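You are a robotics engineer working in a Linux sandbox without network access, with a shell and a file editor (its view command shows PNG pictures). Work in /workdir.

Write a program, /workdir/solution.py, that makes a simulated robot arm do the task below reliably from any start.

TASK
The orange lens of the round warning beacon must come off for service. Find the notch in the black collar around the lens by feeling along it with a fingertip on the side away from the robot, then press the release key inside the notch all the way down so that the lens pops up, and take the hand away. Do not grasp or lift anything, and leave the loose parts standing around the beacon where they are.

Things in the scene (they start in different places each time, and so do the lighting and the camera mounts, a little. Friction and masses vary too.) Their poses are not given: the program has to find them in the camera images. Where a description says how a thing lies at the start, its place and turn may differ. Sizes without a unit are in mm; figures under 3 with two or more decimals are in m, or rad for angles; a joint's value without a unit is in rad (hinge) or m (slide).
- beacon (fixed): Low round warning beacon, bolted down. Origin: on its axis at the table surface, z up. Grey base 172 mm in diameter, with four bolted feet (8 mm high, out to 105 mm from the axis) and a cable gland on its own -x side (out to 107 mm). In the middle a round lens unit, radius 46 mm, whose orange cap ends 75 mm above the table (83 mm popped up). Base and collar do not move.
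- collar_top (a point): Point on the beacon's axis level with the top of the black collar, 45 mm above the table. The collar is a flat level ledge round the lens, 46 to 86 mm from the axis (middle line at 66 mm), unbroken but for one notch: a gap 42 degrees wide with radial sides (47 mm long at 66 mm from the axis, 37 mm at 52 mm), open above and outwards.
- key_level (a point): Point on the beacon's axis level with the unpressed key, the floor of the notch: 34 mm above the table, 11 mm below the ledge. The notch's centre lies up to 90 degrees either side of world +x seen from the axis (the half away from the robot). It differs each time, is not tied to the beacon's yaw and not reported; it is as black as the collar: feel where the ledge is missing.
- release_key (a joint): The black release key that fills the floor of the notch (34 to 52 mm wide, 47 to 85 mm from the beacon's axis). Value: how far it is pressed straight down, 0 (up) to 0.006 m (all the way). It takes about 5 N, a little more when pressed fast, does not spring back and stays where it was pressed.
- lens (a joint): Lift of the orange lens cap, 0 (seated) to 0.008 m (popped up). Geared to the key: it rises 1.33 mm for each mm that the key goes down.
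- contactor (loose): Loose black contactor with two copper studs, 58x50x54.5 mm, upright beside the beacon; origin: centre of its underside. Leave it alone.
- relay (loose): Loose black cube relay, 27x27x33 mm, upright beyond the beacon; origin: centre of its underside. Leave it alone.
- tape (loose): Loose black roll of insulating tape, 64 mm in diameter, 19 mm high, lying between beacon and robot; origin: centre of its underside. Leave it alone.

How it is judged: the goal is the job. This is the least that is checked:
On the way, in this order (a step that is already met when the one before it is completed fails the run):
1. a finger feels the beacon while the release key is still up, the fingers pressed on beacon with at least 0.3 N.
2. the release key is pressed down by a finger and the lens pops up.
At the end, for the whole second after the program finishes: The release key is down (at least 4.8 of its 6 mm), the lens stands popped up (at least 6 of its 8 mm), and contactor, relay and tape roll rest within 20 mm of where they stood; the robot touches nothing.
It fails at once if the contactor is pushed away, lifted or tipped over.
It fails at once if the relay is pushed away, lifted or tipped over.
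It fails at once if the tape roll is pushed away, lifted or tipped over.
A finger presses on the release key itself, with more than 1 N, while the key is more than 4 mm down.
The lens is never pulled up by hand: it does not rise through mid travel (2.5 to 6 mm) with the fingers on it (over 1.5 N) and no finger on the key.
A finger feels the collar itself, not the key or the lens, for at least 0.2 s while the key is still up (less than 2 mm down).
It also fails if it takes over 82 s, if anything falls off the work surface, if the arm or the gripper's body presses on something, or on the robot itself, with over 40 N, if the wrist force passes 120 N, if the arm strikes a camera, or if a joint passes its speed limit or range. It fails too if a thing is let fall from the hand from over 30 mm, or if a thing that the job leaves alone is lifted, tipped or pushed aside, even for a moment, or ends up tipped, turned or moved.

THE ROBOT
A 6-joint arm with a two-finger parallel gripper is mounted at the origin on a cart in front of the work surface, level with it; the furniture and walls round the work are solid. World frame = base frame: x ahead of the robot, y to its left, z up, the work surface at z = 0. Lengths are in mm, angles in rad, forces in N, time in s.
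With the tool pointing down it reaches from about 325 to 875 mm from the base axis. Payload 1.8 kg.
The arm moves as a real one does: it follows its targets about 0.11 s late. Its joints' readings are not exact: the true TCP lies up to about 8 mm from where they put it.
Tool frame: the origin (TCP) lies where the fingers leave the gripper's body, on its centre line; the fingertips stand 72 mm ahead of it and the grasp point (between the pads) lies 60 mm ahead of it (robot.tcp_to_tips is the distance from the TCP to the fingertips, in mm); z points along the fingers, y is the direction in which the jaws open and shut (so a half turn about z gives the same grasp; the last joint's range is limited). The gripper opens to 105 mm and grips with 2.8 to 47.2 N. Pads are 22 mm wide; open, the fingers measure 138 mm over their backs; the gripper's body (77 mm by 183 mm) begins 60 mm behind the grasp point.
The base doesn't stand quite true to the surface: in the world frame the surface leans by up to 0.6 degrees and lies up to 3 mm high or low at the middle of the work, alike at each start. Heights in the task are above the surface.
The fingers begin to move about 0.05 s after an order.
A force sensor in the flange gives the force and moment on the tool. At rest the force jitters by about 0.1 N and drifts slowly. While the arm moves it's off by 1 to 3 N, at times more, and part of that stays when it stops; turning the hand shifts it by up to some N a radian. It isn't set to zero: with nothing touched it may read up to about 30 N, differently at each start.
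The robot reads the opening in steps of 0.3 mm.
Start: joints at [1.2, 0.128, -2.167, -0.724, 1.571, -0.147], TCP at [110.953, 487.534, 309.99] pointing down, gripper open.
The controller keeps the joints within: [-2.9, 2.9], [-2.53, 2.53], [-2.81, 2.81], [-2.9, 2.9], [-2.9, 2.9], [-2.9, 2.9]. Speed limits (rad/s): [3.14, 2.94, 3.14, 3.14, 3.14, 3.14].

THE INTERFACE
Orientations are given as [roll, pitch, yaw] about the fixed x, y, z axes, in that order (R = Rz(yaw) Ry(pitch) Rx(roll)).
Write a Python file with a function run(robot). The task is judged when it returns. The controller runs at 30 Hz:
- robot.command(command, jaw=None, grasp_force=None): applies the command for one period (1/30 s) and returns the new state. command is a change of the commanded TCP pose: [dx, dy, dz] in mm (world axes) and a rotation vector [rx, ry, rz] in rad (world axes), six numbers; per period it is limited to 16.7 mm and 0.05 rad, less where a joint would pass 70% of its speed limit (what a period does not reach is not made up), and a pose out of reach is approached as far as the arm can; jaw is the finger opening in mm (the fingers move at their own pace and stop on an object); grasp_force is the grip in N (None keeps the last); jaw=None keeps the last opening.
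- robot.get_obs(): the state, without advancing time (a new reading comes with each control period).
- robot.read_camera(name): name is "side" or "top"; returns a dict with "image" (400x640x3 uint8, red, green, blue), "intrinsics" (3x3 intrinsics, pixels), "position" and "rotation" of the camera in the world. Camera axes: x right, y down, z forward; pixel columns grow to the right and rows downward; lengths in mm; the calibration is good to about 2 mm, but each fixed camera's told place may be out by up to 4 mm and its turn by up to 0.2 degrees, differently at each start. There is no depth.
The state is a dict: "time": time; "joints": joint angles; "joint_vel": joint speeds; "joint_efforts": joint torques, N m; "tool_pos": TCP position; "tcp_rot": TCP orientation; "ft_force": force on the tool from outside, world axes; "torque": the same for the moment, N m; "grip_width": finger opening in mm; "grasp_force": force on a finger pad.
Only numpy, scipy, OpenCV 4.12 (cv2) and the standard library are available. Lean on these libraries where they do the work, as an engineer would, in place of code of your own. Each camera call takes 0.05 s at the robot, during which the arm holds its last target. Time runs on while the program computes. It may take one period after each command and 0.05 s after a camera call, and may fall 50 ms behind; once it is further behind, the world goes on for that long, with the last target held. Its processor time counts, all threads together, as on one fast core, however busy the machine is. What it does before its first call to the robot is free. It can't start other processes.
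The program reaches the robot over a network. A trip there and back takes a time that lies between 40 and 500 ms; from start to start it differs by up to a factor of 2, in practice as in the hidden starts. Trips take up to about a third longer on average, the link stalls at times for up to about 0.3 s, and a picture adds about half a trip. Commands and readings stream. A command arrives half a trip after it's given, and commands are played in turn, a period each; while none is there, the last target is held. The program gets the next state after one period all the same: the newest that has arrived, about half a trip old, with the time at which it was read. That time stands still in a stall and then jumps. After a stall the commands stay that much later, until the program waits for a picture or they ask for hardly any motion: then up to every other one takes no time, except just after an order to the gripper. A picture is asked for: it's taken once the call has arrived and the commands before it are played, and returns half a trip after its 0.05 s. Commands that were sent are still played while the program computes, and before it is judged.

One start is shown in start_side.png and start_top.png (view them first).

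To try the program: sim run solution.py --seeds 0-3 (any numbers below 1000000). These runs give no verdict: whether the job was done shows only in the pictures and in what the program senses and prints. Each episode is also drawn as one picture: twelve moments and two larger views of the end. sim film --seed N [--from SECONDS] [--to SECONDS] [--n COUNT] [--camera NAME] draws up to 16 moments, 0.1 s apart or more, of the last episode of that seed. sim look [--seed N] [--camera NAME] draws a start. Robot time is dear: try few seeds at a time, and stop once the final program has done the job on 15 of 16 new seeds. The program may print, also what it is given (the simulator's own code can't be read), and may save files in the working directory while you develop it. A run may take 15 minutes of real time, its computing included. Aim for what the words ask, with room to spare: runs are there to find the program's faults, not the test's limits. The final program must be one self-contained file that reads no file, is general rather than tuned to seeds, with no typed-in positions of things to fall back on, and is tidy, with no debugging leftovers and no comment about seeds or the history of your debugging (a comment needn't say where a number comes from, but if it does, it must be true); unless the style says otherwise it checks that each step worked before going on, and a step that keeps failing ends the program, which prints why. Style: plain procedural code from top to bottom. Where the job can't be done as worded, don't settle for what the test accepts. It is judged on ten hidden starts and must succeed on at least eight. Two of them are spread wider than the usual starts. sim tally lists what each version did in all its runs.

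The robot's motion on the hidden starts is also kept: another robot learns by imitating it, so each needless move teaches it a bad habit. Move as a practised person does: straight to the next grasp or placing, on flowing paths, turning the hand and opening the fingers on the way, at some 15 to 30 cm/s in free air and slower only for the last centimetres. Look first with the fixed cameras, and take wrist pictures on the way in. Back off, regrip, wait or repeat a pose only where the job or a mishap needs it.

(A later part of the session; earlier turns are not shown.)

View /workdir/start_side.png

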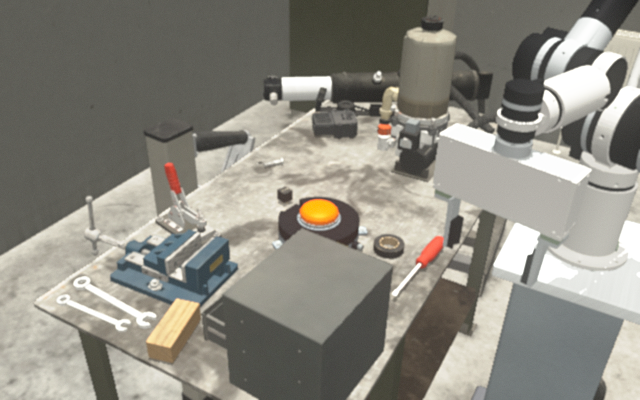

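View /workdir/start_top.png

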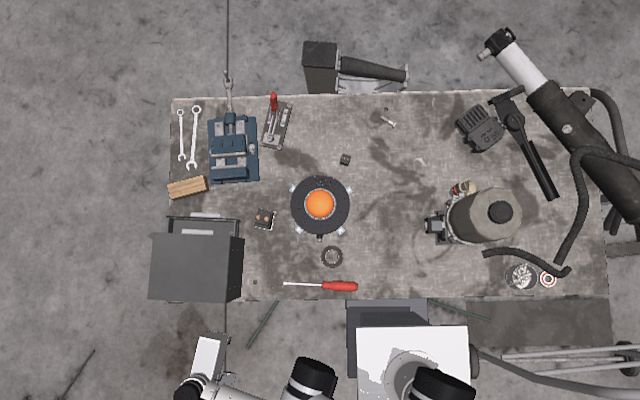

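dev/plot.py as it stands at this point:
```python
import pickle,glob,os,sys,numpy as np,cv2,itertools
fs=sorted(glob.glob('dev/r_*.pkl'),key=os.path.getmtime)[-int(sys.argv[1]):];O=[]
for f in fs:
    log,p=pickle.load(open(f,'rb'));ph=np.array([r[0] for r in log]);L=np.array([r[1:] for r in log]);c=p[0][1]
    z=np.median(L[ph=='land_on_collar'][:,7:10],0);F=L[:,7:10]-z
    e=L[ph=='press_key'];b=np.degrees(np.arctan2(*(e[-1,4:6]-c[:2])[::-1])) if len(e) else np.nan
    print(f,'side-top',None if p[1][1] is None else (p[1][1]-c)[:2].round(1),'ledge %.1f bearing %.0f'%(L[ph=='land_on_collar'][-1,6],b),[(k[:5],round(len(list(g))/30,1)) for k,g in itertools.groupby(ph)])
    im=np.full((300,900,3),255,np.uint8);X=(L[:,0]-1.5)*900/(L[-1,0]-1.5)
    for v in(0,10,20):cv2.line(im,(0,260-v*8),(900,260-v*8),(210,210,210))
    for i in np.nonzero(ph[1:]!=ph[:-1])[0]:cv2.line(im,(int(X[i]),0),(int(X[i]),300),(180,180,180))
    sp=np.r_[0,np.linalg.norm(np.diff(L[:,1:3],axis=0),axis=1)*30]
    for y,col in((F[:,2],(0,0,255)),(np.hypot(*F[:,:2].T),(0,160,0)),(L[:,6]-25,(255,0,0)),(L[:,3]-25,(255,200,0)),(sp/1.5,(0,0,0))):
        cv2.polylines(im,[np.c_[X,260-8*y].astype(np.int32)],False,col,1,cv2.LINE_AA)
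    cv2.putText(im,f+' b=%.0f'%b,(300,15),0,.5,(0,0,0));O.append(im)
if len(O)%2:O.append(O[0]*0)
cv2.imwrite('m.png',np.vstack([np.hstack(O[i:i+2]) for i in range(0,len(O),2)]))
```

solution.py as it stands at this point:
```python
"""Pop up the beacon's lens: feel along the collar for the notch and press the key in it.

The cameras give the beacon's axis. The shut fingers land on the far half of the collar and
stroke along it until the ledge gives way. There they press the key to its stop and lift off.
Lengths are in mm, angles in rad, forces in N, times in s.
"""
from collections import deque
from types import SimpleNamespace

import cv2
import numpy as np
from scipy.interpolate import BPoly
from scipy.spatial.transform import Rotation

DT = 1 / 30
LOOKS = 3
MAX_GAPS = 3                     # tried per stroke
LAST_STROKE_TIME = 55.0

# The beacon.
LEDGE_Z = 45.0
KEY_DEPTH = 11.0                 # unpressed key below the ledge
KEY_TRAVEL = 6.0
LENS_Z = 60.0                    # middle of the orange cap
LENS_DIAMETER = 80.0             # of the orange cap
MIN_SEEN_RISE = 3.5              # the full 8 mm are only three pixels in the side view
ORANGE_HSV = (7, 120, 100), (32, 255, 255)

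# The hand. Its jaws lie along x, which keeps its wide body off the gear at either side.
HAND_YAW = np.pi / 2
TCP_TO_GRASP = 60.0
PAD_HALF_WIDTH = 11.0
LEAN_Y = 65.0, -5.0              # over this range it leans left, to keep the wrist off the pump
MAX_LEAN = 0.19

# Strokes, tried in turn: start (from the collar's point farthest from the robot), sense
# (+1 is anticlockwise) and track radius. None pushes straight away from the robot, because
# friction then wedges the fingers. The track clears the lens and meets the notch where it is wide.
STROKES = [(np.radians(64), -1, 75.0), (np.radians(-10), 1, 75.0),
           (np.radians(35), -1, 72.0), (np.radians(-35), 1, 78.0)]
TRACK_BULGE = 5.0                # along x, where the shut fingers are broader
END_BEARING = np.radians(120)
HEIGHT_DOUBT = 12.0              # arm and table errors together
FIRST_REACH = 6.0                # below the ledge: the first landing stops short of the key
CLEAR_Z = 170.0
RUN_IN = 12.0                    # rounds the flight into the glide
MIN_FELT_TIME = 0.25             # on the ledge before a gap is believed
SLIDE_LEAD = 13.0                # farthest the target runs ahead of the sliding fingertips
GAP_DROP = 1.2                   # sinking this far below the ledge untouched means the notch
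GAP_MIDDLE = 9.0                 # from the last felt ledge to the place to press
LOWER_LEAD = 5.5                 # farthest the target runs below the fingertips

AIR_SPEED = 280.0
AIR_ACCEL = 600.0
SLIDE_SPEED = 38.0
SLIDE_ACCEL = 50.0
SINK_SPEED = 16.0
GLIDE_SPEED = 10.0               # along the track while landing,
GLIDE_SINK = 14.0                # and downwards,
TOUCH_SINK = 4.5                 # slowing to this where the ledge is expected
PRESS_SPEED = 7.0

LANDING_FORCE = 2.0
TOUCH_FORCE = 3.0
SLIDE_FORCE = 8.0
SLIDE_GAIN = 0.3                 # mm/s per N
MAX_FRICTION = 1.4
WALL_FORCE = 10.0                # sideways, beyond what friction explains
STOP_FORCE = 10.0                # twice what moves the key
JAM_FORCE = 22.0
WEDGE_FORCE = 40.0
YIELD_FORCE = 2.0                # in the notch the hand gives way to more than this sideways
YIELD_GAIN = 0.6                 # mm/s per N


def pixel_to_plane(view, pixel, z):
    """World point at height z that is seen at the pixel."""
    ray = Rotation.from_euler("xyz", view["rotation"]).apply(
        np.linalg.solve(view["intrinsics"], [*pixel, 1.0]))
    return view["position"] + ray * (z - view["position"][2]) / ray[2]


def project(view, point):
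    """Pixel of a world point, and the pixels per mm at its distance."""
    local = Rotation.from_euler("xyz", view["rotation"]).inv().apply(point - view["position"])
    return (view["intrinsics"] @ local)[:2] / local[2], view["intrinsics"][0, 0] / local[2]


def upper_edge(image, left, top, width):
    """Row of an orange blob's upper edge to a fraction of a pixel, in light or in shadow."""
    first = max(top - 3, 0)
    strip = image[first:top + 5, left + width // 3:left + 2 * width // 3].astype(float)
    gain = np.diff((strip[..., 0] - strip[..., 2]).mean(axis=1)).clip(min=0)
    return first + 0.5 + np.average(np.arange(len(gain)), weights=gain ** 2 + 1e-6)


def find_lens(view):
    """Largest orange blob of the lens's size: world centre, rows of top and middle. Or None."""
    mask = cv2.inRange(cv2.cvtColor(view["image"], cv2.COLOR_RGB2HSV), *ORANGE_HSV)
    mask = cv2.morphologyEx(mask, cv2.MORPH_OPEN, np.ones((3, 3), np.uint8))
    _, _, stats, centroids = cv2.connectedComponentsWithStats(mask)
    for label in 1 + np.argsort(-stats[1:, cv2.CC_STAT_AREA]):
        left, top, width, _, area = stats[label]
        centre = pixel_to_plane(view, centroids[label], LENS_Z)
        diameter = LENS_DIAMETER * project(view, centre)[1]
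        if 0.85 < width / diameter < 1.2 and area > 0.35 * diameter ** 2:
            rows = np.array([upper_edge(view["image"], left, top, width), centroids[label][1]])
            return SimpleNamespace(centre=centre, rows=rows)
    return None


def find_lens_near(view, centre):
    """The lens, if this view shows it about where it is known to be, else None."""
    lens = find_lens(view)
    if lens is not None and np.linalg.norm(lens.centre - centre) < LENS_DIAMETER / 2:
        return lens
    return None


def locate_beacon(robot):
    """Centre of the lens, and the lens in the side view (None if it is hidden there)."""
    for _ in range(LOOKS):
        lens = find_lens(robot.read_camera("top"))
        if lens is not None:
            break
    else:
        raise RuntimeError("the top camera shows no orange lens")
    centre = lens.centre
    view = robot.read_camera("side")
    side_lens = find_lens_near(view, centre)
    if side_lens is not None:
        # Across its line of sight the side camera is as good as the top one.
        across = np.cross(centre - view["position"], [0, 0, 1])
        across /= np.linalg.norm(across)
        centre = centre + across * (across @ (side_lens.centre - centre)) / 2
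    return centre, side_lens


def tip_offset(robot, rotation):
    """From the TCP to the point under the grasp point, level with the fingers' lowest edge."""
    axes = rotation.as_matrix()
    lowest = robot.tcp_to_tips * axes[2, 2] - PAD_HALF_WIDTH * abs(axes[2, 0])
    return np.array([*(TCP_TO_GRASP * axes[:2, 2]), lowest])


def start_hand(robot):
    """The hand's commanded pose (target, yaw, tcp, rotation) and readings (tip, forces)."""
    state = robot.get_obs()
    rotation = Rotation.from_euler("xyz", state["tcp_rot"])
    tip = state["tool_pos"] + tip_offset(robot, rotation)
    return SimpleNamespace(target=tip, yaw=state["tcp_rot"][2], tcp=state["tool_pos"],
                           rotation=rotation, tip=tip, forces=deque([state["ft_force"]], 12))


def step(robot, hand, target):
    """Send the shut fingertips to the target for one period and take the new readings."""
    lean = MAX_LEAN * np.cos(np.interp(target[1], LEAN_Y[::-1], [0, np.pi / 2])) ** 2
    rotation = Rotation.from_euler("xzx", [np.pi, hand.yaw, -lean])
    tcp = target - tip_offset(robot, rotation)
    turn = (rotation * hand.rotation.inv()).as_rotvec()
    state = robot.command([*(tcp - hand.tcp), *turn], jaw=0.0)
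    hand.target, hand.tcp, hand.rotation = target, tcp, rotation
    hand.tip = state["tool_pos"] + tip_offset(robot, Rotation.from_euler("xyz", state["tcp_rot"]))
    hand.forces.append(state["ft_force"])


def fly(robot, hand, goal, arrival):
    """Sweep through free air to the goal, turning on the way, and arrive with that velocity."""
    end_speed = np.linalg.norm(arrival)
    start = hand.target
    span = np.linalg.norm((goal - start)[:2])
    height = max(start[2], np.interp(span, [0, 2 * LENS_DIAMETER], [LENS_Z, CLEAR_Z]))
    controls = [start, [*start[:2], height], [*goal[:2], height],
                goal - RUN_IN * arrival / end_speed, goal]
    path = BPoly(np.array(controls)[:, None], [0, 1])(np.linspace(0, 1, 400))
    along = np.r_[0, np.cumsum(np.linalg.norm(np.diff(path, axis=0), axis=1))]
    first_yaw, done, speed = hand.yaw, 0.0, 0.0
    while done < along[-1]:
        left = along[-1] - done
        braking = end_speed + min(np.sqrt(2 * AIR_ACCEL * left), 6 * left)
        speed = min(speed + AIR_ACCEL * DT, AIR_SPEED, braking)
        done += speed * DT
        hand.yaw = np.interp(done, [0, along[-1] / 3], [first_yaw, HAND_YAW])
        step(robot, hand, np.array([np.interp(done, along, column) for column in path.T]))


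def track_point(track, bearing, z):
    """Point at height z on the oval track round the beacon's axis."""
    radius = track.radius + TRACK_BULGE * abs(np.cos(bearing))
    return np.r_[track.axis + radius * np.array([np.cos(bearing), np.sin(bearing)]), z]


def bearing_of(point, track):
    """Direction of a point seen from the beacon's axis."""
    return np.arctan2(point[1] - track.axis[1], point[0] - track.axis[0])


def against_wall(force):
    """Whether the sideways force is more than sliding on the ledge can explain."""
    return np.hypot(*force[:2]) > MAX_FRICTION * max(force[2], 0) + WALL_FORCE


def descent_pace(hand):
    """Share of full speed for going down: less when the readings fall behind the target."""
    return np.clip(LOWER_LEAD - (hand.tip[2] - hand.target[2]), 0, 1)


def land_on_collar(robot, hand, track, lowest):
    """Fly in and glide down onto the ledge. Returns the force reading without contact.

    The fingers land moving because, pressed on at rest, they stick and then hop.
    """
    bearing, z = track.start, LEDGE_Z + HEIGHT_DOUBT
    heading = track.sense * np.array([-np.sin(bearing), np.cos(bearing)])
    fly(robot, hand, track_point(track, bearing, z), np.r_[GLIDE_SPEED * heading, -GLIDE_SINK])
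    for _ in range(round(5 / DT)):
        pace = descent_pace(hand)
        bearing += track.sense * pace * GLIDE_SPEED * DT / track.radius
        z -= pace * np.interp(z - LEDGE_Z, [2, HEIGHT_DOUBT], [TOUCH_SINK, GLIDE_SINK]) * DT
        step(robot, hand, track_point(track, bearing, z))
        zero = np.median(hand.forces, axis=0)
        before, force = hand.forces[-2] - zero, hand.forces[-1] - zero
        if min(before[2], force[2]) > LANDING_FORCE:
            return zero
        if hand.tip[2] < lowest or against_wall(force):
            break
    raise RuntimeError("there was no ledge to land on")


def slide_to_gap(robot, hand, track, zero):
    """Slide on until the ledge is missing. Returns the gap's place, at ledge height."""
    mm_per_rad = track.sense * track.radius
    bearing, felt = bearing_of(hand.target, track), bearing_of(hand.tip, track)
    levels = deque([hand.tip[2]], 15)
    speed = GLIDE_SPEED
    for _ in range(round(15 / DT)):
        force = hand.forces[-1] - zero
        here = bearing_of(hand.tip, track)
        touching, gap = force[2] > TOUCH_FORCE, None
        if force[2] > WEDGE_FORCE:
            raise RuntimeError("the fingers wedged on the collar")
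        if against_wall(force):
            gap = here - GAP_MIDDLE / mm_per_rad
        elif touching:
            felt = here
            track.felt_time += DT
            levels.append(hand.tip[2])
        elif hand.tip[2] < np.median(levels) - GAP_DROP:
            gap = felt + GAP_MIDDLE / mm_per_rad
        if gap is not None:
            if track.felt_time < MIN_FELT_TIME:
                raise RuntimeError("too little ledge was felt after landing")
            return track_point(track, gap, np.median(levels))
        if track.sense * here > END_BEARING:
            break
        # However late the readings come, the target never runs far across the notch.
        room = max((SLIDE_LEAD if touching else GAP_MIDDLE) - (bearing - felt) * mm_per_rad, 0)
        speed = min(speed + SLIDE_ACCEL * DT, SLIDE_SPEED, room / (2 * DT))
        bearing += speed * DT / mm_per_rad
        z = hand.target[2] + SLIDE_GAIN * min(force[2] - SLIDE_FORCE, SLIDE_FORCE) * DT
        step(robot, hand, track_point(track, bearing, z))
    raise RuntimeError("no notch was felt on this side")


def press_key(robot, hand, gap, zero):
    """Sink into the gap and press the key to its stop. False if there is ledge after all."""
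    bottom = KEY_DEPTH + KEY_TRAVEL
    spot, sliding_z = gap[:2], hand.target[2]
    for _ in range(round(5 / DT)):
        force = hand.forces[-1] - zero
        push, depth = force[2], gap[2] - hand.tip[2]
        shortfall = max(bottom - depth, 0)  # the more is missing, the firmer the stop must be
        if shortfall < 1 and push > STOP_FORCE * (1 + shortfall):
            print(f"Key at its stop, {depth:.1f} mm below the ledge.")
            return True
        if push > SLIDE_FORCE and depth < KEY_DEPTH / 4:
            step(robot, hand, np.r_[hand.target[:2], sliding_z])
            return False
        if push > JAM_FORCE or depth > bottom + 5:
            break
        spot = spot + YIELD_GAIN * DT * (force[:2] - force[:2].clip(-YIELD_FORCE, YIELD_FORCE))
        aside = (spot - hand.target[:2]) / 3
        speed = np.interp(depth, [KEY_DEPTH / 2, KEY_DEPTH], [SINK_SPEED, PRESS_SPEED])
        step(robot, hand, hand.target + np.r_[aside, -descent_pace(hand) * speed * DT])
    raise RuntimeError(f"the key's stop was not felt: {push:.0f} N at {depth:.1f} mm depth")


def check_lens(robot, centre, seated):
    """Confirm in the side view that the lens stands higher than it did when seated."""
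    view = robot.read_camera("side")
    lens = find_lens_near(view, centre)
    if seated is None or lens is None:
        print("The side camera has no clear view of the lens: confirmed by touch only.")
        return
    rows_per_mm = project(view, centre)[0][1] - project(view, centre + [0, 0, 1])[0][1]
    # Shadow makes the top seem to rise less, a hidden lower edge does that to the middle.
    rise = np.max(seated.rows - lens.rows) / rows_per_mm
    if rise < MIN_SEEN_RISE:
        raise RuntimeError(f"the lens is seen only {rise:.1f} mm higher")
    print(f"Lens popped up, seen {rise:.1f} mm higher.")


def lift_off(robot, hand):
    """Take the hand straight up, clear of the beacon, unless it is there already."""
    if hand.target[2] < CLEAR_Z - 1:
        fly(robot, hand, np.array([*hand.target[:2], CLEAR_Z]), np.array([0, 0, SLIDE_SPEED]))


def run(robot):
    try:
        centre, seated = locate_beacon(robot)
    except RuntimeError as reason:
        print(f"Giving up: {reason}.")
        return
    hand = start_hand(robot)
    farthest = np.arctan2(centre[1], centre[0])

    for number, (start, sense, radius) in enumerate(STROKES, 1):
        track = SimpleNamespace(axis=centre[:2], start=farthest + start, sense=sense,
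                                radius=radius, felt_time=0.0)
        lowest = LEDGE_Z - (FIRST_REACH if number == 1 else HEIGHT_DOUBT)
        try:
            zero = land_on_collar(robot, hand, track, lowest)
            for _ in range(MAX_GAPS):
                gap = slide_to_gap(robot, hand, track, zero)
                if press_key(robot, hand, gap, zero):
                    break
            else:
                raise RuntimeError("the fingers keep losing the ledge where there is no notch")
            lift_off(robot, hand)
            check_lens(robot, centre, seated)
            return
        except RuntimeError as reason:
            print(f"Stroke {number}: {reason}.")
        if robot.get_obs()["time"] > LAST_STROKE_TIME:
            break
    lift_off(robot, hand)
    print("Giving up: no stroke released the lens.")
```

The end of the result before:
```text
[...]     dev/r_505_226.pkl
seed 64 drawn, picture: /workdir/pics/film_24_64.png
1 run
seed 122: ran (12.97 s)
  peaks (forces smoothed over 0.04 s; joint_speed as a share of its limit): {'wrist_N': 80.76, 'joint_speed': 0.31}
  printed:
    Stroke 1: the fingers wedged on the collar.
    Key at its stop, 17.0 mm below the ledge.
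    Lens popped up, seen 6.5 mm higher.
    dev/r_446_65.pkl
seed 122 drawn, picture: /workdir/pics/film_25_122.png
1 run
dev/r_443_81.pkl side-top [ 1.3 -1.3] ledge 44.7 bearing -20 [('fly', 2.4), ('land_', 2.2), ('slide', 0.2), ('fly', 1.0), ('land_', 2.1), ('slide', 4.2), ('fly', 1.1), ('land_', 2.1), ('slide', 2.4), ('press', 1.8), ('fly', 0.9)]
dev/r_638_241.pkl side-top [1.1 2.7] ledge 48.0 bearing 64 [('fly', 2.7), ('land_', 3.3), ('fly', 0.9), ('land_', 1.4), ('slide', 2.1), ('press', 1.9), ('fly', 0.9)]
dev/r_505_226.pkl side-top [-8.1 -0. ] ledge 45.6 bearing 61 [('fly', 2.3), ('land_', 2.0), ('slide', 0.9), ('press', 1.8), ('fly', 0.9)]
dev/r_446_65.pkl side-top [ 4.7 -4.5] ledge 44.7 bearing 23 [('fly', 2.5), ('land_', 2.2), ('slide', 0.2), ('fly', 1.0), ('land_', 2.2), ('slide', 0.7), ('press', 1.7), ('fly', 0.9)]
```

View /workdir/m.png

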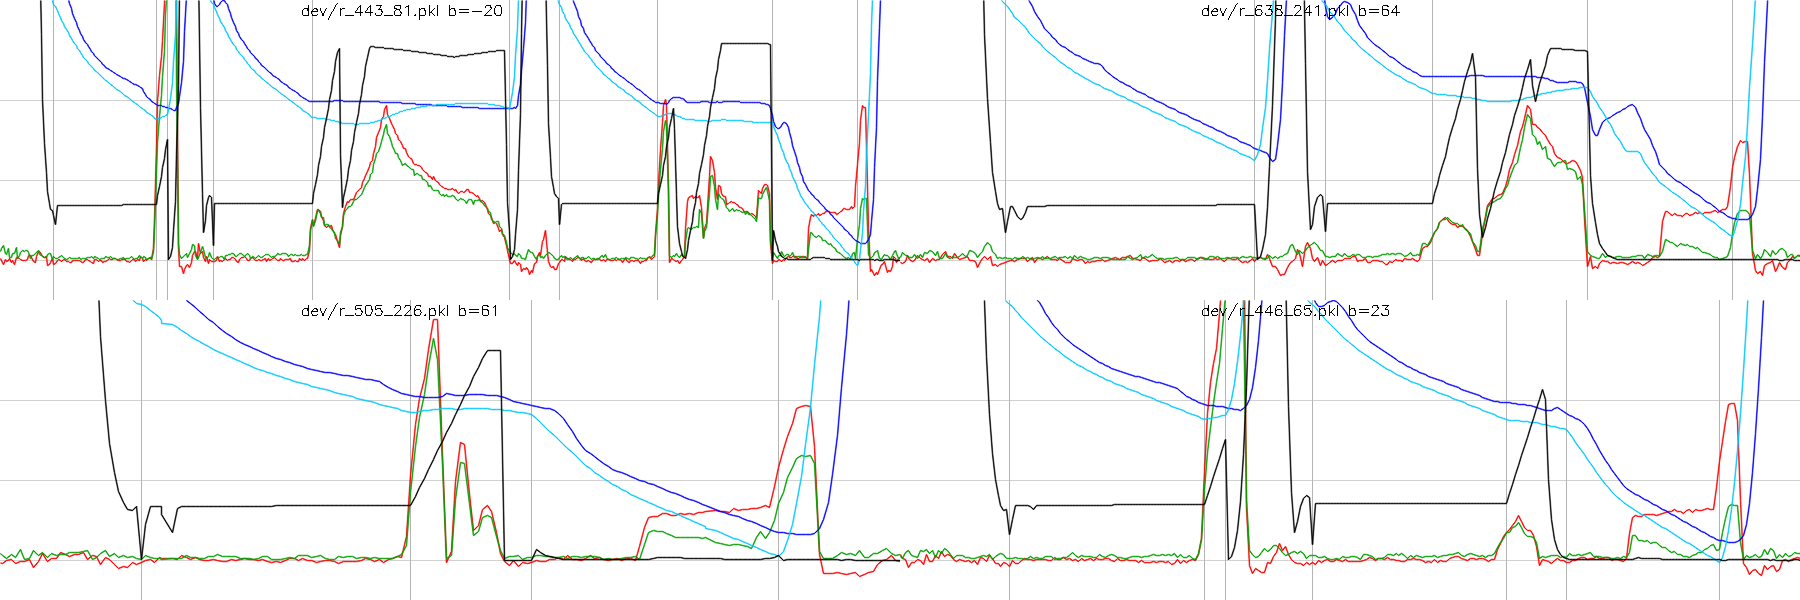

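```bash
cd /workdir; python3 - <<'E'
s=open('solution.py').read()
def rep(a,b):
    global s
    assert s.count(a)==1,a
    s=s.replace(a,b)
def block(a,b,new):
    global s
    s=s[:s.index(a)]+new+(s[s.index(b):] if b else '')
block("# Strokes, tried","TRACK_BULGE =",'''# The path.
TRACK_RADIUS = 75.0              # clear of the lens, and the notch is wide out here
''')
rep("def track_point(",'''def plan_strokes(axis):
    """Tracks to try in turn: one to the right, one to the left, then both again a little shifted.

    Pushed away from the robot the fingers can wedge by friction, the more so the nearer they
    are to its base. So the strokes start near the collar's far point and mostly pull.
    """
    far_point = np.arctan2(axis[1], axis[0])
    first = np.interp(np.linalg.norm(axis), [450, 660], [32, 76])
    strokes = [(first, -1, 0), (min(first - 70, -10), 1, 0), (first - 35, -1, -3), (-30, 1, 3)]
    return [SimpleNamespace(axis=axis, start=far_point + np.radians(degrees), sense=sense,
                            radius=TRACK_RADIUS + shift, felt_time=0.0)
            for degrees, sense, shift in strokes]


def track_point(''')
block("    farthest =","        lowest = LEDGE",'''
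    for number, track in enumerate(plan_strokes(centre[:2]), 1):
''')
rep("> LANDING_FORCE:\n","""> LANDING_FORCE:
            trim = min(LANDING_TRIM * (force[2] - SLIDE_FORCE), MAX_TRIM)
            step(robot, hand, hand.target + np.r_[GLIDE_SPEED * DT * heading, trim])
""")
rep("TOUCH_FORCE = 3.0\n","LANDING_TRIM = 0.1               # mm per N: up after a hard landing, down after a soft one\nMAX_TRIM = 0.7\nTOUCH_FORCE = 3.0\n")
open('solution.py','w').write(s)
E
cat solution.py dev/tail.py > dev/t.py; for s in 151 122 64 1; do sim run dev/t.py --seeds $s; done; python3 dev/plot.py 4
```

View /workdir/m.png

```text
seed 151: ran (11.47 s)
  peaks (forces smoothed over 0.04 s; joint_speed as a share of its limit): {'wrist_N': 25.62, 'joint_speed': 0.31}
  printed:
    Key at its stop, 17.3 mm below the ledge.
    Lens popped up, seen 6.7 mm higher.
    dev/r_443_81.pkl
seed 151 drawn, picture: /workdir/pics/film_26_151.png
1 run
seed 122: ran (15.37 s)
  peaks (forces smoothed over 0.04 s; joint_speed as a share of its limit): {'wrist_N': 20.41, 'joint_speed': 0.3}
  printed:
    Stroke 1: there was no ledge to land on.
    Key at its stop, 17.3 mm below the ledge.
    Lens popped up, seen 6.5 mm higher.
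    dev/r_446_65.pkl
seed 122 drawn, picture: /workdir/pics/film_27_122.png
1 run
seed 64: ran (14.49 s)
  peaks (forces smoothed over 0.04 s; joint_speed as a share of its limit): {'wrist_N': 21.5, 'joint_speed': 0.3}
  printed:
    Stroke 1: there was no ledge to land on.
    Key at its stop, 16.7 mm below the ledge.
    Lens popped up, seen 6.1 mm higher.
    dev/r_505_226.pkl
seed 64 drawn, picture: /workdir/pics/film_28_64.png
1 run
seed 1: ran (11.34 s)
  peaks (forces smoothed over 0.04 s; joint_speed as a share of its limit): {'wrist_N': 21.46, 'joint_speed': 0.31}
  printed:
    Key at its stop, 17.1 mm below the ledge.
    Lens popped up, seen 6.3 mm higher.
    dev/r_460_241.pkl
seed 1 drawn, picture: /workdir/pics/film_29_1.png
1 run
dev/r_443_81.pkl side-top [ 1.3 -1.3] ledge 44.6 bearing -20 [('fly', 2.6), ('land_', 2.1), ('slide', 2.5), ('press', 1.8), ('fly', 0.9)]
dev/r_446_65.pkl side-top [ 4.7 -4.5] ledge 44.6 bearing 21 [('fly', 2.6), ('land_', 3.3), ('fly', 0.9), ('land_', 2.2), ('slide', 2.0), ('press', 1.7), ('fly', 0.9)]
dev/r_505_226.pkl side-top [-8.1 -0. ] ledge 46.1 bearing 51 [('fly', 2.3), ('land_', 3.4), ('fly', 0.9), ('land_', 1.9), ('slide', 1.6), ('press', 1.7), ('fly', 0.9)]
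dev/r_460_241.pkl side-top [ 1.8 -4.4] ledge 45.3 bearing -5 [('fly', 2.2), ('land_', 2.1), ('slide', 2.5), ('press', 1.9), ('fly', 0.9)]
```

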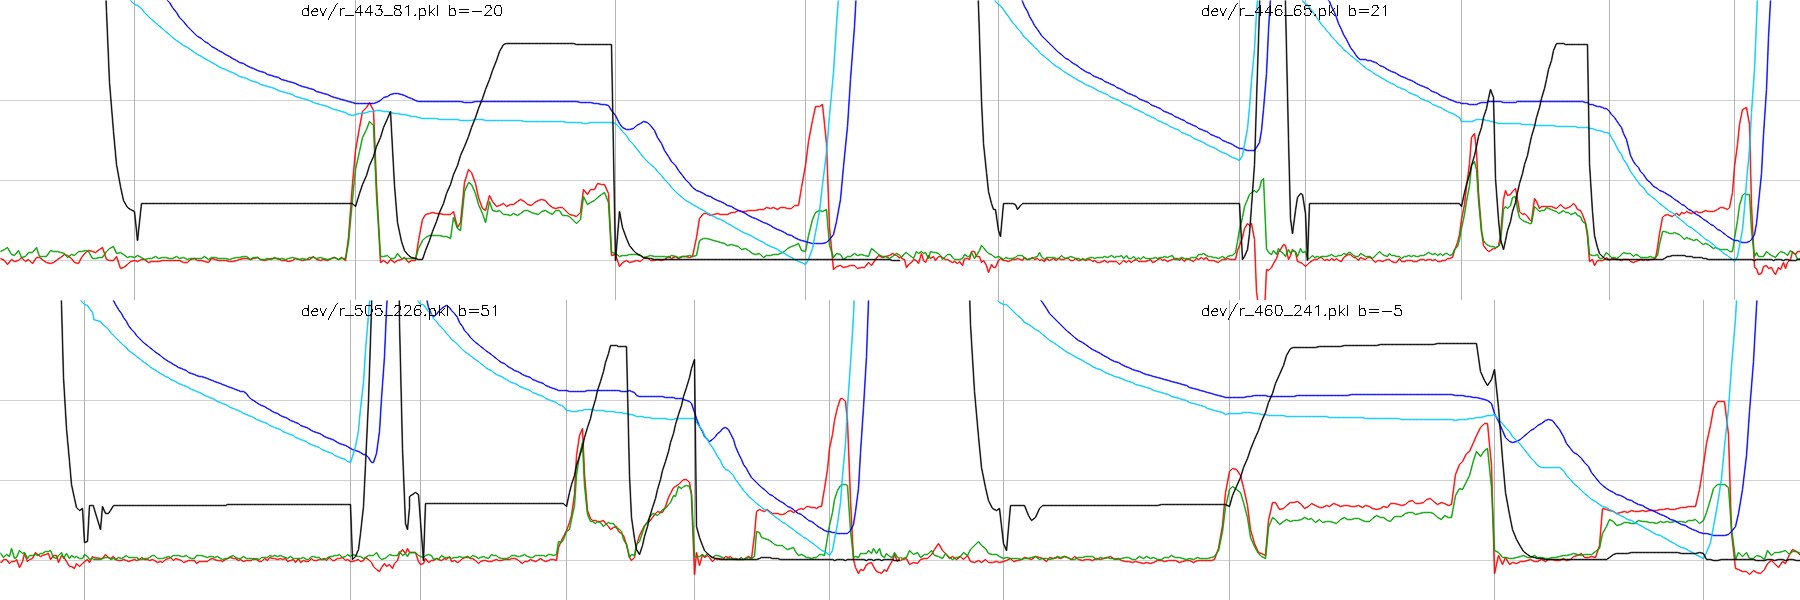

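```bash
cd /workdir; cat solution.py; for n in $(grep -oE '^[A-Z_]+ =' solution.py | tr -d ' ='); do [ $(grep -cw $n solution.py) -lt 2 ] && echo UNUSED $n; done; sim run solution.py --seeds 1000-1007 | grep -v drawn
```

```text
"""Pop up the beacon's lens: feel along the collar for the notch and press the key in it.

The cameras give the beacon's axis. The shut fingers land on the far half of the collar and
stroke along it until the ledge gives way. There they press the key to its stop and lift off.
Lengths are in mm, angles in rad, forces in N, times in s.
"""
from collections import deque
from types import SimpleNamespace

import cv2
import numpy as np
from scipy.interpolate import BPoly
from scipy.spatial.transform import Rotation

DT = 1 / 30
LOOKS = 3
MAX_GAPS = 3                     # tried per stroke
LAST_STROKE_TIME = 55.0

# The beacon.
LEDGE_Z = 45.0
KEY_DEPTH = 11.0                 # unpressed key below the ledge
KEY_TRAVEL = 6.0
LENS_Z = 60.0                    # middle of the orange cap
LENS_DIAMETER = 80.0             # of the orange cap
MIN_SEEN_RISE = 3.5              # the full 8 mm are only three pixels in the side view
ORANGE_HSV = (7, 120, 100), (32, 255, 255)

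# The hand. Its jaws lie along x, which keeps its wide body off the gear at either side.
HAND_YAW = np.pi / 2
TCP_TO_GRASP = 60.0
PAD_HALF_WIDTH = 11.0
LEAN_Y = 65.0, -5.0              # over this range it leans left, to keep the wrist off the pump
MAX_LEAN = 0.19

# The path.
TRACK_RADIUS = 75.0              # clear of the lens, and the notch is wide out here
TRACK_BULGE = 5.0                # along x, where the shut fingers are broader
END_BEARING = np.radians(120)
HEIGHT_DOUBT = 12.0              # arm and table errors together
FIRST_REACH = 6.0                # below the ledge: the first landing stops short of the key
CLEAR_Z = 170.0
RUN_IN = 12.0                    # rounds the flight into the glide
MIN_FELT_TIME = 0.25             # on the ledge before a gap is believed
SLIDE_LEAD = 13.0                # farthest the target runs ahead of the sliding fingertips
GAP_DROP = 1.2                   # sinking this far below the ledge untouched means the notch
GAP_MIDDLE = 9.0                 # from the last felt ledge to the place to press
LOWER_LEAD = 5.5                 # farthest the target runs below the fingertips

AIR_SPEED = 280.0
AIR_ACCEL = 600.0
SLIDE_SPEED = 38.0
SLIDE_ACCEL = 50.0
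SINK_SPEED = 16.0
GLIDE_SPEED = 10.0               # along the track while landing,
GLIDE_SINK = 14.0                # and downwards,
TOUCH_SINK = 4.5                 # slowing to this where the ledge is expected
PRESS_SPEED = 7.0

LANDING_FORCE = 2.0
LANDING_TRIM = 0.1               # mm per N: up after a hard landing, down after a soft one
MAX_TRIM = 0.7
TOUCH_FORCE = 3.0
SLIDE_FORCE = 8.0
SLIDE_GAIN = 0.3                 # mm/s per N
MAX_FRICTION = 1.4
WALL_FORCE = 10.0                # sideways, beyond what friction explains
STOP_FORCE = 10.0                # twice what moves the key
JAM_FORCE = 22.0
WEDGE_FORCE = 40.0
YIELD_FORCE = 2.0                # in the notch the hand gives way to more than this sideways
YIELD_GAIN = 0.6                 # mm/s per N


def pixel_to_plane(view, pixel, z):
    """World point at height z that is seen at the pixel."""
    ray = Rotation.from_euler("xyz", view["rotation"]).apply(
        np.linalg.solve(view["intrinsics"], [*pixel, 1.0]))
    return view["position"] + ray * (z - view["position"][2]) / ray[2]


def project(view, point):
    """Pixel of a world point, and the pixels per mm at its distance."""
    local = Rotation.from_euler("xyz", view["rotation"]).inv().apply(point - view["position"])
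    return (view["intrinsics"] @ local)[:2] / local[2], view["intrinsics"][0, 0] / local[2]


def upper_edge(image, left, top, width):
    """Row of an orange blob's upper edge to a fraction of a pixel, in light or in shadow."""
    first = max(top - 3, 0)
    strip = image[first:top + 5, left + width // 3:left + 2 * width // 3].astype(float)
    gain = np.diff((strip[..., 0] - strip[..., 2]).mean(axis=1)).clip(min=0)
    return first + 0.5 + np.average(np.arange(len(gain)), weights=gain ** 2 + 1e-6)


def find_lens(view):
    """Largest orange blob of the lens's size: world centre, rows of top and middle. Or None."""
    mask = cv2.inRange(cv2.cvtColor(view["image"], cv2.COLOR_RGB2HSV), *ORANGE_HSV)
    mask = cv2.morphologyEx(mask, cv2.MORPH_OPEN, np.ones((3, 3), np.uint8))
    _, _, stats, centroids = cv2.connectedComponentsWithStats(mask)
    for label in 1 + np.argsort(-stats[1:, cv2.CC_STAT_AREA]):
        left, top, width, _, area = stats[label]
        centre = pixel_to_plane(view, centroids[label], LENS_Z)
        diameter = LENS_DIAMETER * project(view, centre)[1]
        if 0.85 < width / diameter < 1.2 and area > 0.35 * diameter ** 2:
            rows = np.array([upper_edge(view["image"], left, top, width), centroids[label][1]])
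            return SimpleNamespace(centre=centre, rows=rows)
    return None


def find_lens_near(view, centre):
    """The lens, if this view shows it about where it is known to be, else None."""
    lens = find_lens(view)
    if lens is not None and np.linalg.norm(lens.centre - centre) < LENS_DIAMETER / 2:
        return lens
    return None


def locate_beacon(robot):
    """Centre of the lens, and the lens in the side view (None if it is hidden there)."""
    for _ in range(LOOKS):
        lens = find_lens(robot.read_camera("top"))
        if lens is not None:
            break
    else:
        raise RuntimeError("the top camera shows no orange lens")
    centre = lens.centre
    view = robot.read_camera("side")
    side_lens = find_lens_near(view, centre)
    if side_lens is not None:
        # Across its line of sight the side camera is as good as the top one.
        across = np.cross(centre - view["position"], [0, 0, 1])
        across /= np.linalg.norm(across)
        centre = centre + across * (across @ (side_lens.centre - centre)) / 2
    return centre, side_lens


def tip_offset(robot, rotation):
    """From the TCP to the point under the grasp point, level with the fingers' lowest edge."""
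    axes = rotation.as_matrix()
    lowest = robot.tcp_to_tips * axes[2, 2] - PAD_HALF_WIDTH * abs(axes[2, 0])
    return np.array([*(TCP_TO_GRASP * axes[:2, 2]), lowest])


def start_hand(robot):
    """The hand's commanded pose (target, yaw, tcp, rotation) and readings (tip, forces)."""
    state = robot.get_obs()
    rotation = Rotation.from_euler("xyz", state["tcp_rot"])
    tip = state["tool_pos"] + tip_offset(robot, rotation)
    return SimpleNamespace(target=tip, yaw=state["tcp_rot"][2], tcp=state["tool_pos"],
                           rotation=rotation, tip=tip, forces=deque([state["ft_force"]], 12))


def step(robot, hand, target):
    """Send the shut fingertips to the target for one period and take the new readings."""
    lean = MAX_LEAN * np.cos(np.interp(target[1], LEAN_Y[::-1], [0, np.pi / 2])) ** 2
    rotation = Rotation.from_euler("xzx", [np.pi, hand.yaw, -lean])
    tcp = target - tip_offset(robot, rotation)
    turn = (rotation * hand.rotation.inv()).as_rotvec()
    state = robot.command([*(tcp - hand.tcp), *turn], jaw=0.0)
    hand.target, hand.tcp, hand.rotation = target, tcp, rotation
    hand.tip = state["tool_pos"] + tip_offset(robot, Rotation.from_euler("xyz", state["tcp_rot"]))
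    hand.forces.append(state["ft_force"])


def fly(robot, hand, goal, arrival):
    """Sweep through free air to the goal, turning on the way, and arrive with that velocity."""
    end_speed = np.linalg.norm(arrival)
    start = hand.target
    span = np.linalg.norm((goal - start)[:2])
    height = max(start[2], np.interp(span, [0, 2 * LENS_DIAMETER], [LENS_Z, CLEAR_Z]))
    controls = [start, [*start[:2], height], [*goal[:2], height],
                goal - RUN_IN * arrival / end_speed, goal]
    path = BPoly(np.array(controls)[:, None], [0, 1])(np.linspace(0, 1, 400))
    along = np.r_[0, np.cumsum(np.linalg.norm(np.diff(path, axis=0), axis=1))]
    first_yaw, done, speed = hand.yaw, 0.0, 0.0
    while done < along[-1]:
        left = along[-1] - done
        braking = end_speed + min(np.sqrt(2 * AIR_ACCEL * left), 6 * left)
        speed = min(speed + AIR_ACCEL * DT, AIR_SPEED, braking)
        done += speed * DT
        hand.yaw = np.interp(done, [0, along[-1] / 3], [first_yaw, HAND_YAW])
        step(robot, hand, np.array([np.interp(done, along, column) for column in path.T]))


def plan_strokes(axis):
    """Tracks to try in turn: one to the right, one to the left, then both again a little shifted.

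    Pushed away from the robot the fingers can wedge by friction, the more so the nearer they
    are to its base. So the strokes start near the collar's far point and mostly pull.
    """
    far_point = np.arctan2(axis[1], axis[0])
    first = np.interp(np.linalg.norm(axis), [450, 660], [32, 76])
    strokes = [(first, -1, 0), (min(first - 70, -10), 1, 0), (first - 35, -1, -3), (-30, 1, 3)]
    return [SimpleNamespace(axis=axis, start=far_point + np.radians(degrees), sense=sense,
                            radius=TRACK_RADIUS + shift, felt_time=0.0)
            for degrees, sense, shift in strokes]


def track_point(track, bearing, z):
    """Point at height z on the oval track round the beacon's axis."""
    radius = track.radius + TRACK_BULGE * abs(np.cos(bearing))
    return np.r_[track.axis + radius * np.array([np.cos(bearing), np.sin(bearing)]), z]


def bearing_of(point, track):
    """Direction of a point seen from the beacon's axis."""
    return np.arctan2(point[1] - track.axis[1], point[0] - track.axis[0])


def against_wall(force):
    """Whether the sideways force is more than sliding on the ledge can explain."""
    return np.hypot(*force[:2]) > MAX_FRICTION * max(force[2], 0) + WALL_FORCE


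def descent_pace(hand):
    """Share of full speed for going down: less when the readings fall behind the target."""
    return np.clip(LOWER_LEAD - (hand.tip[2] - hand.target[2]), 0, 1)


def land_on_collar(robot, hand, track, lowest):
    """Fly in and glide down onto the ledge. Returns the force reading without contact.

    The fingers land moving because, pressed on at rest, they stick and then hop.
    """
    bearing, z = track.start, LEDGE_Z + HEIGHT_DOUBT
    heading = track.sense * np.array([-np.sin(bearing), np.cos(bearing)])
    fly(robot, hand, track_point(track, bearing, z), np.r_[GLIDE_SPEED * heading, -GLIDE_SINK])
    for _ in range(round(5 / DT)):
        pace = descent_pace(hand)
        bearing += track.sense * pace * GLIDE_SPEED * DT / track.radius
        z -= pace * np.interp(z - LEDGE_Z, [2, HEIGHT_DOUBT], [TOUCH_SINK, GLIDE_SINK]) * DT
        step(robot, hand, track_point(track, bearing, z))
        zero = np.median(hand.forces, axis=0)
        before, force = hand.forces[-2] - zero, hand.forces[-1] - zero
        if min(before[2], force[2]) > LANDING_FORCE:
            trim = min(LANDING_TRIM * (force[2] - SLIDE_FORCE), MAX_TRIM)
            step(robot, hand, hand.target + np.r_[GLIDE_SPEED * DT * heading, trim])
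            return zero
        if hand.tip[2] < lowest or against_wall(force):
            break
    raise RuntimeError("there was no ledge to land on")


def slide_to_gap(robot, hand, track, zero):
    """Slide on until the ledge is missing. Returns the gap's place, at ledge height."""
    mm_per_rad = track.sense * track.radius
    bearing, felt = bearing_of(hand.target, track), bearing_of(hand.tip, track)
    levels = deque([hand.tip[2]], 15)
    speed = GLIDE_SPEED
    for _ in range(round(15 / DT)):
        force = hand.forces[-1] - zero
        here = bearing_of(hand.tip, track)
        touching, gap = force[2] > TOUCH_FORCE, None
        if force[2] > WEDGE_FORCE:
            raise RuntimeError("the fingers wedged on the collar")
        if against_wall(force):
            gap = here - GAP_MIDDLE / mm_per_rad
        elif touching:
            felt = here
            track.felt_time += DT
            levels.append(hand.tip[2])
        elif hand.tip[2] < np.median(levels) - GAP_DROP:
            gap = felt + GAP_MIDDLE / mm_per_rad
        if gap is not None:
            if track.felt_time < MIN_FELT_TIME:
                raise RuntimeError("too little ledge was felt after landing")
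            return track_point(track, gap, np.median(levels))
        if track.sense * here > END_BEARING:
            break
        # However late the readings come, the target never runs far across the notch.
        room = max((SLIDE_LEAD if touching else GAP_MIDDLE) - (bearing - felt) * mm_per_rad, 0)
        speed = min(speed + SLIDE_ACCEL * DT, SLIDE_SPEED, room / (2 * DT))
        bearing += speed * DT / mm_per_rad
        z = hand.target[2] + SLIDE_GAIN * min(force[2] - SLIDE_FORCE, SLIDE_FORCE) * DT
        step(robot, hand, track_point(track, bearing, z))
    raise RuntimeError("no notch was felt on this side")


def press_key(robot, hand, gap, zero):
    """Sink into the gap and press the key to its stop. False if there is ledge after all."""
    bottom = KEY_DEPTH + KEY_TRAVEL
    spot, sliding_z = gap[:2], hand.target[2]
    for _ in range(round(5 / DT)):
        force = hand.forces[-1] - zero
        push, depth = force[2], gap[2] - hand.tip[2]
        shortfall = max(bottom - depth, 0)  # the more is missing, the firmer the stop must be
        if shortfall < 1 and push > STOP_FORCE * (1 + shortfall):
            print(f"Key at its stop, {depth:.1f} mm below the ledge.")
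            return True
        if push > SLIDE_FORCE and depth < KEY_DEPTH / 4:
            step(robot, hand, np.r_[hand.target[:2], sliding_z])
            return False
        if push > JAM_FORCE or depth > bottom + 5:
            break
        spot = spot + YIELD_GAIN * DT * (force[:2] - force[:2].clip(-YIELD_FORCE, YIELD_FORCE))
        aside = (spot - hand.target[:2]) / 3
        speed = np.interp(depth, [KEY_DEPTH / 2, KEY_DEPTH], [SINK_SPEED, PRESS_SPEED])
        step(robot, hand, hand.target + np.r_[aside, -descent_pace(hand) * speed * DT])
    raise RuntimeError(f"the key's stop was not felt: {push:.0f} N at {depth:.1f} mm depth")


def check_lens(robot, centre, seated):
    """Confirm in the side view that the lens stands higher than it did when seated."""
    view = robot.read_camera("side")
    lens = find_lens_near(view, centre)
    if seated is None or lens is None:
        print("The side camera has no clear view of the lens: confirmed by touch only.")
        return
    rows_per_mm = project(view, centre)[0][1] - project(view, centre + [0, 0, 1])[0][1]
    # Shadow makes the top seem to rise less, a hidden lower edge does that to the middle.
    rise = np.max(seated.rows - lens.rows) / rows_per_mm
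    if rise < MIN_SEEN_RISE:
        raise RuntimeError(f"the lens is seen only {rise:.1f} mm higher")
    print(f"Lens popped up, seen {rise:.1f} mm higher.")


def lift_off(robot, hand):
    """Take the hand straight up, clear of the beacon, unless it is there already."""
    if hand.target[2] < CLEAR_Z - 1:
        fly(robot, hand, np.array([*hand.target[:2], CLEAR_Z]), np.array([0, 0, SLIDE_SPEED]))


def run(robot):
    try:
        centre, seated = locate_beacon(robot)
    except RuntimeError as reason:
        print(f"Giving up: {reason}.")
        return
    hand = start_hand(robot)

    for number, track in enumerate(plan_strokes(centre[:2]), 1):
        lowest = LEDGE_Z - (FIRST_REACH if number == 1 else HEIGHT_DOUBT)
        try:
            zero = land_on_collar(robot, hand, track, lowest)
            for _ in range(MAX_GAPS):
                gap = slide_to_gap(robot, hand, track, zero)
                if press_key(robot, hand, gap, zero):
                    break
            else:
                raise RuntimeError("the fingers keep losing the ledge where there is no notch")
            lift_off(robot, hand)
            check_lens(robot, centre, seated)
            return
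        except RuntimeError as reason:
            print(f"Stroke {number}: {reason}.")
        if robot.get_obs()["time"] > LAST_STROKE_TIME:
            break
    lift_off(robot, hand)
    print("Giving up: no stroke released the lens.")
seed 1000: ran (12.53 s)
  peaks (forces smoothed over 0.04 s; joint_speed as a share of its limit): {'wrist_N': 25.32, 'joint_speed': 0.3}
  printed:
    Key at its stop, 17.1 mm below the ledge.
    Lens popped up, seen 5.8 mm higher.
seed 1001: ran (14.96 s)
  peaks (forces smoothed over 0.04 s; joint_speed as a share of its limit): {'wrist_N': 24.86, 'joint_speed': 0.27}
  printed:
    Key at its stop, 17.4 mm below the ledge.
    Lens popped up, seen 7.7 mm higher.
seed 1002: ran (13.63 s)
  peaks (forces smoothed over 0.04 s; joint_speed as a share of its limit): {'wrist_N': 25.16, 'joint_speed': 0.29}
  printed:
    Key at its stop, 17.3 mm below the ledge.
    Lens popped up, seen 8.1 mm higher.
seed 1003: ran (9.87 s)
  peaks (forces smoothed over 0.04 s; joint_speed as a share of its limit): {'wrist_N': 21.11, 'joint_speed': 0.3}
  printed:
    Key at its stop, 17.2 mm below the ledge.
    Lens popped up, seen 5.0 mm higher.
seed 1004: ran (11.13 s)
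  peaks (forces smoothed over 0.04 s; joint_speed as a share of its limit): {'wrist_N': 16.9, 'joint_speed': 0.28}
  printed:
    Key at its stop, 17.2 mm below the ledge.
    Lens popped up, seen 7.3 mm higher.
seed 1005: ran (10.54 s)
  peaks (forces smoothed over 0.04 s; joint_speed as a share of its limit): {'wrist_N': 18.47, 'joint_speed': 0.29}
  printed:
    Key at its stop, 17.2 mm below the ledge.
    Lens popped up, seen 6.4 mm higher.
seed 1006: ran (11.01 s)
  peaks (forces smoothed over 0.04 s; joint_speed as a share of its limit): {'wrist_N': 25.4, 'joint_speed': 0.3}
  printed:
    Key at its stop, 17.4 mm below the ledge.
    Lens popped up, seen 6.8 mm higher.
seed 1007: ran (12.23 s)
  peaks (forces smoothed over 0.04 s; joint_speed as a share of its limit): {'wrist_N': 24.66, 'joint_speed': 0.29}
  printed:
    Key at its stop, 17.2 mm below the ledge.
    Lens popped up, seen 6.9 mm higher.
8 run
```

```bash
cd /workdir; sim run solution.py --seeds 1008-1015 | grep -v drawn; sim tally; python3 - <<'E'
import cv2,glob,numpy as np
T=[]
for s in range(1000,1016):
    im=cv2.imread(glob.glob(f'pics/film_*_{s}.png')[0])
    a=cv2.resize(im[:225,:300],(600,450),interpolation=cv2.INTER_CUBIC);b=im[675:,600:]
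    t=cv2.convertScaleAbs(np.hstack([a[130:320,170:400],b[130:320,170:400]]),alpha=1.6);cv2.putText(t,str(s),(3,15),0,.5,(0,255,255));T.append(cv2.copyMakeBorder(t,2,2,4,4,0))
cv2.imwrite('m.png',np.vstack([np.hstack(T[i:i+4]) for i in range(0,16,4)]))
E
```

View /workdir/m.png

```text
seed 1008: ran (15.51 s)
  peaks (forces smoothed over 0.04 s; joint_speed as a share of its limit): {'wrist_N': 54.52, 'joint_speed': 0.41}
  printed:
    Stroke 1: the fingers keep losing the ledge where there is no notch.
    Key at its stop, 17.0 mm below the ledge.
    Lens popped up, seen 7.8 mm higher.
seed 1009: ran (14.86 s)
  peaks (forces smoothed over 0.04 s; joint_speed as a share of its limit): {'wrist_N': 25.52, 'joint_speed': 0.3}
  printed:
    Stroke 1: there was no ledge to land on.
    Key at its stop, 16.9 mm below the ledge.
    Lens popped up, seen 6.8 mm higher.
seed 1010: ran (9.53 s)
  peaks (forces smoothed over 0.04 s; joint_speed as a share of its limit): {'wrist_N': 17.39, 'joint_speed': 0.28}
  printed:
    Key at its stop, 17.1 mm below the ledge.
    Lens popped up, seen 6.6 mm higher.
seed 1011: ran (15.96 s)
  peaks (forces smoothed over 0.04 s; joint_speed as a share of its limit): {'wrist_N': 26.07, 'joint_speed': 0.29}
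  printed:
    Key at its stop, 17.4 mm below the ledge.
    Lens popped up, seen 7.9 mm higher.
seed 1012: ran (11.51 s)
  peaks (forces smoothed over 0.04 s; joint_speed as a share of its limit): {'wrist_N': 17.96, 'joint_speed': 0.29}
  printed:
    Key at its stop, 17.3 mm below the ledge.
    Lens popped up, seen 7.9 mm higher.
seed 1013: ran (9.38 s)
  peaks (forces smoothed over 0.04 s; joint_speed as a share of its limit): {'wrist_N': 23.31, 'joint_speed': 0.3}
  printed:
    Key at its stop, 17.2 mm below the ledge.
    Lens popped up, seen 5.7 mm higher.
seed 1014: ran (10.0 s)
  peaks (forces smoothed over 0.04 s; joint_speed as a share of its limit): {'wrist_N': 19.58, 'joint_speed': 0.29}
  printed:
    Key at its stop, 17.2 mm below the ledge.
    Lens popped up, seen 5.4 mm higher.
seed 1015: ran (14.57 s)
  peaks (forces smoothed over 0.04 s; joint_speed as a share of its limit): {'wrist_N': 24.72, 'joint_speed': 0.3}
  printed:
    Key at its stop, 17.4 mm below the ledge.
    Lens popped up, seen 7.1 mm higher.
8 run
version 1, dev/p0.py: 1 runs, on seeds 0; peak wrist force 0 N, highest fall 0 mm, largest shift of a thing to be left alone 0 mm
version 2, dev/p1.py: 1 runs, on seeds 0; peak wrist force 22 N, highest fall 0 mm, largest shift of a thing to be left alone 0 mm
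version 3, dev/t.py: 4 runs, on seeds 1-4; peak wrist force 38 N, highest fall 0 mm, largest shift of a thing to be left alone 0 mm
version 4, dev/t.py: 4 runs, on seeds 4,26,28,36; peak wrist force 32 N, highest fall 0 mm, largest shift of a thing to be left alone 0 mm
version 5, dev/t.py: 5 runs, on seeds 28,75,79,123,156; peak wrist force 123 N, highest fall 0 mm, largest shift of a thing to be left alone 0 mm
version 6, dev/t.py: 2 runs, on seeds 75,156; peak wrist force 95 N, highest fall 0 mm, largest shift of a thing to be left alone 0 mm
version 7, dev/t.py: 4 runs, on seeds 26,75,151,156; peak wrist force 56 N, highest fall 0 mm, largest shift of a thing to be left alone 0 mm
version 8, dev/t.py: 4 runs, on seeds 26,64,122,151; peak wrist force 81 N, highest fall 0 mm, largest shift of a thing to be left alone 0 mm
version 9, dev/t.py: 4 runs, on seeds 1,64,122,151; peak wrist force 26 N, highest fall 0 mm, largest shift of a thing to be left alone 0 mm
version 10, solution.py as it stands: 16 runs, on seeds 1000-1015; peak wrist force 54 N, highest fall 0 mm, largest shift of a thing to be left alone 0 mm
```

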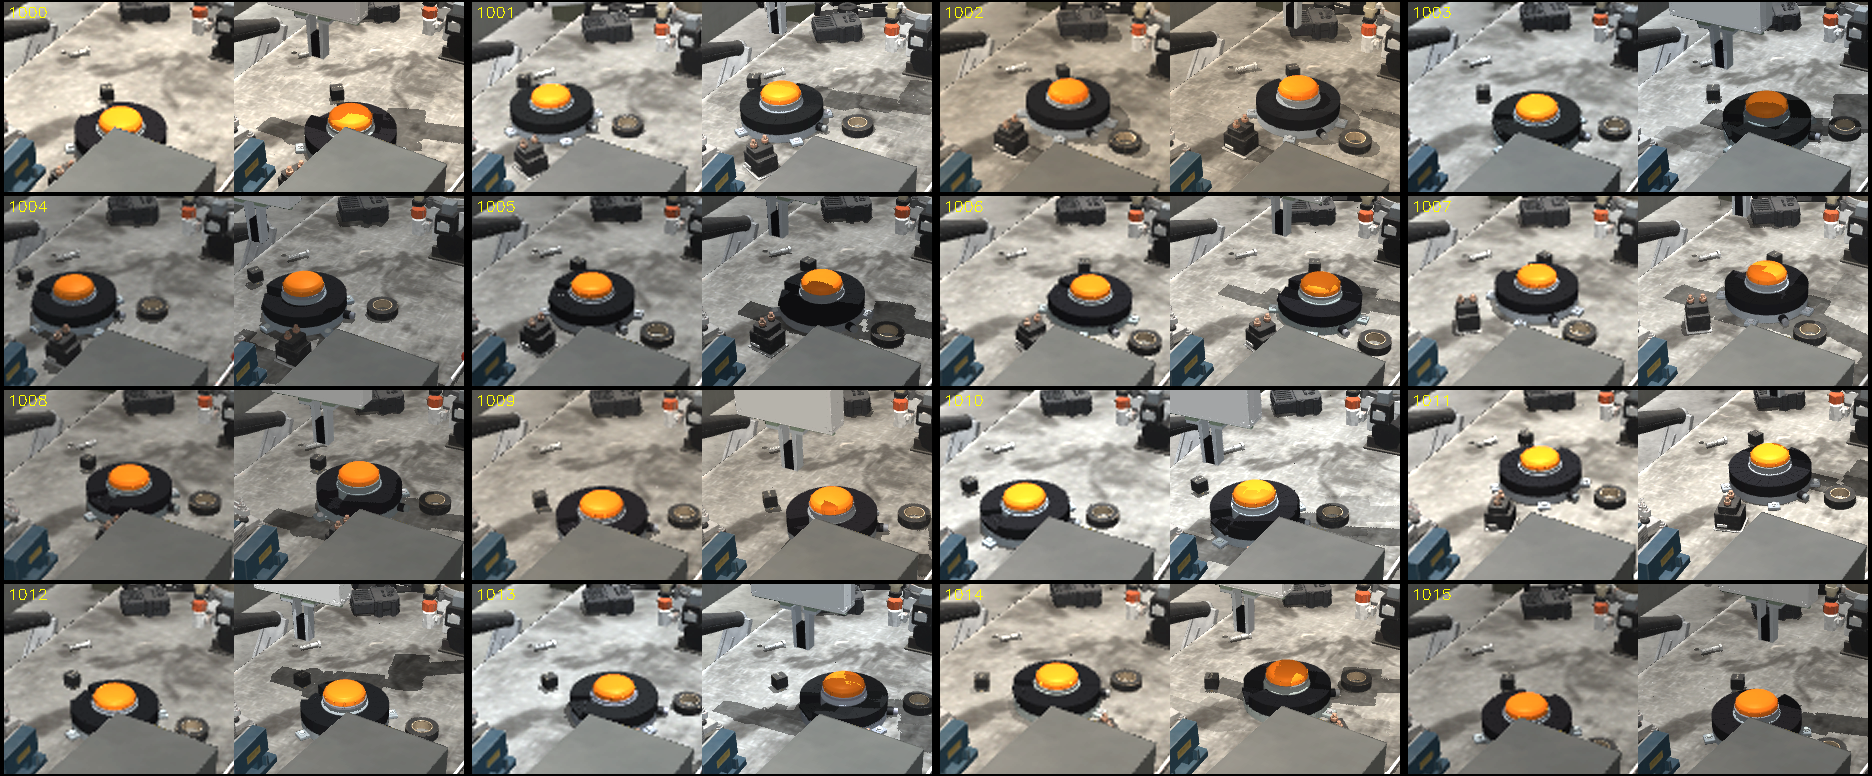

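```bash
cd /workdir; f=$(sim film --seed 1008 --from 4.4 --to 13.2 --n 12 | awk '{print $2}'); cp $f z.png
```

View /workdir/z.png

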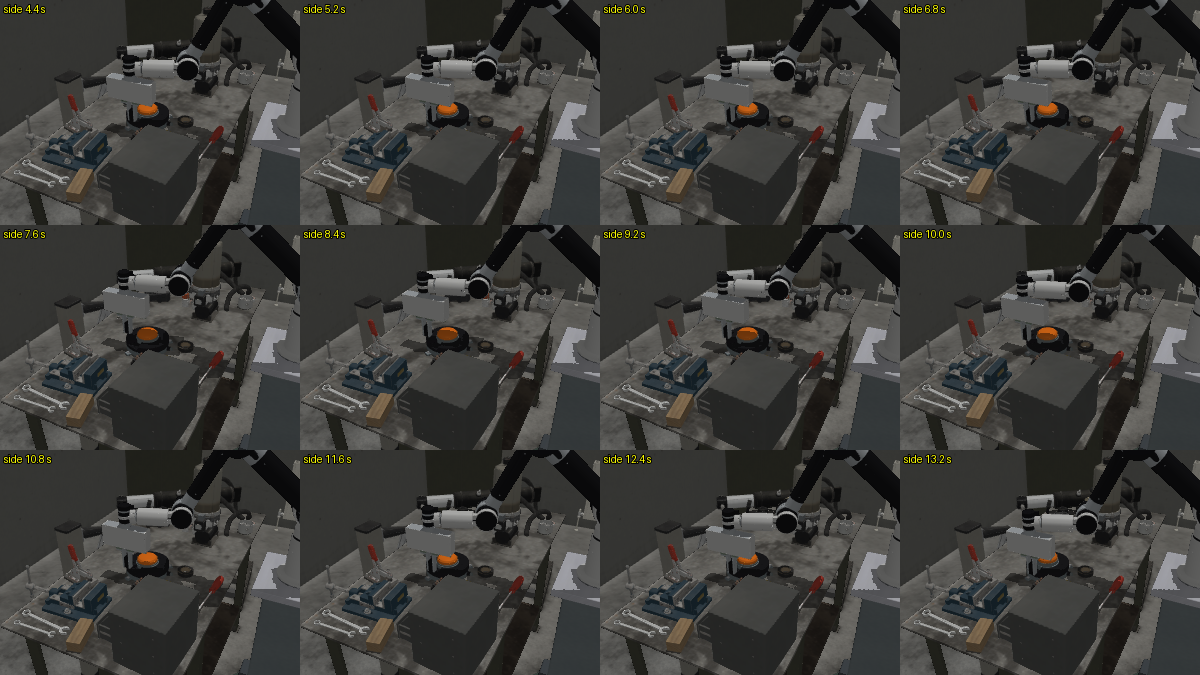

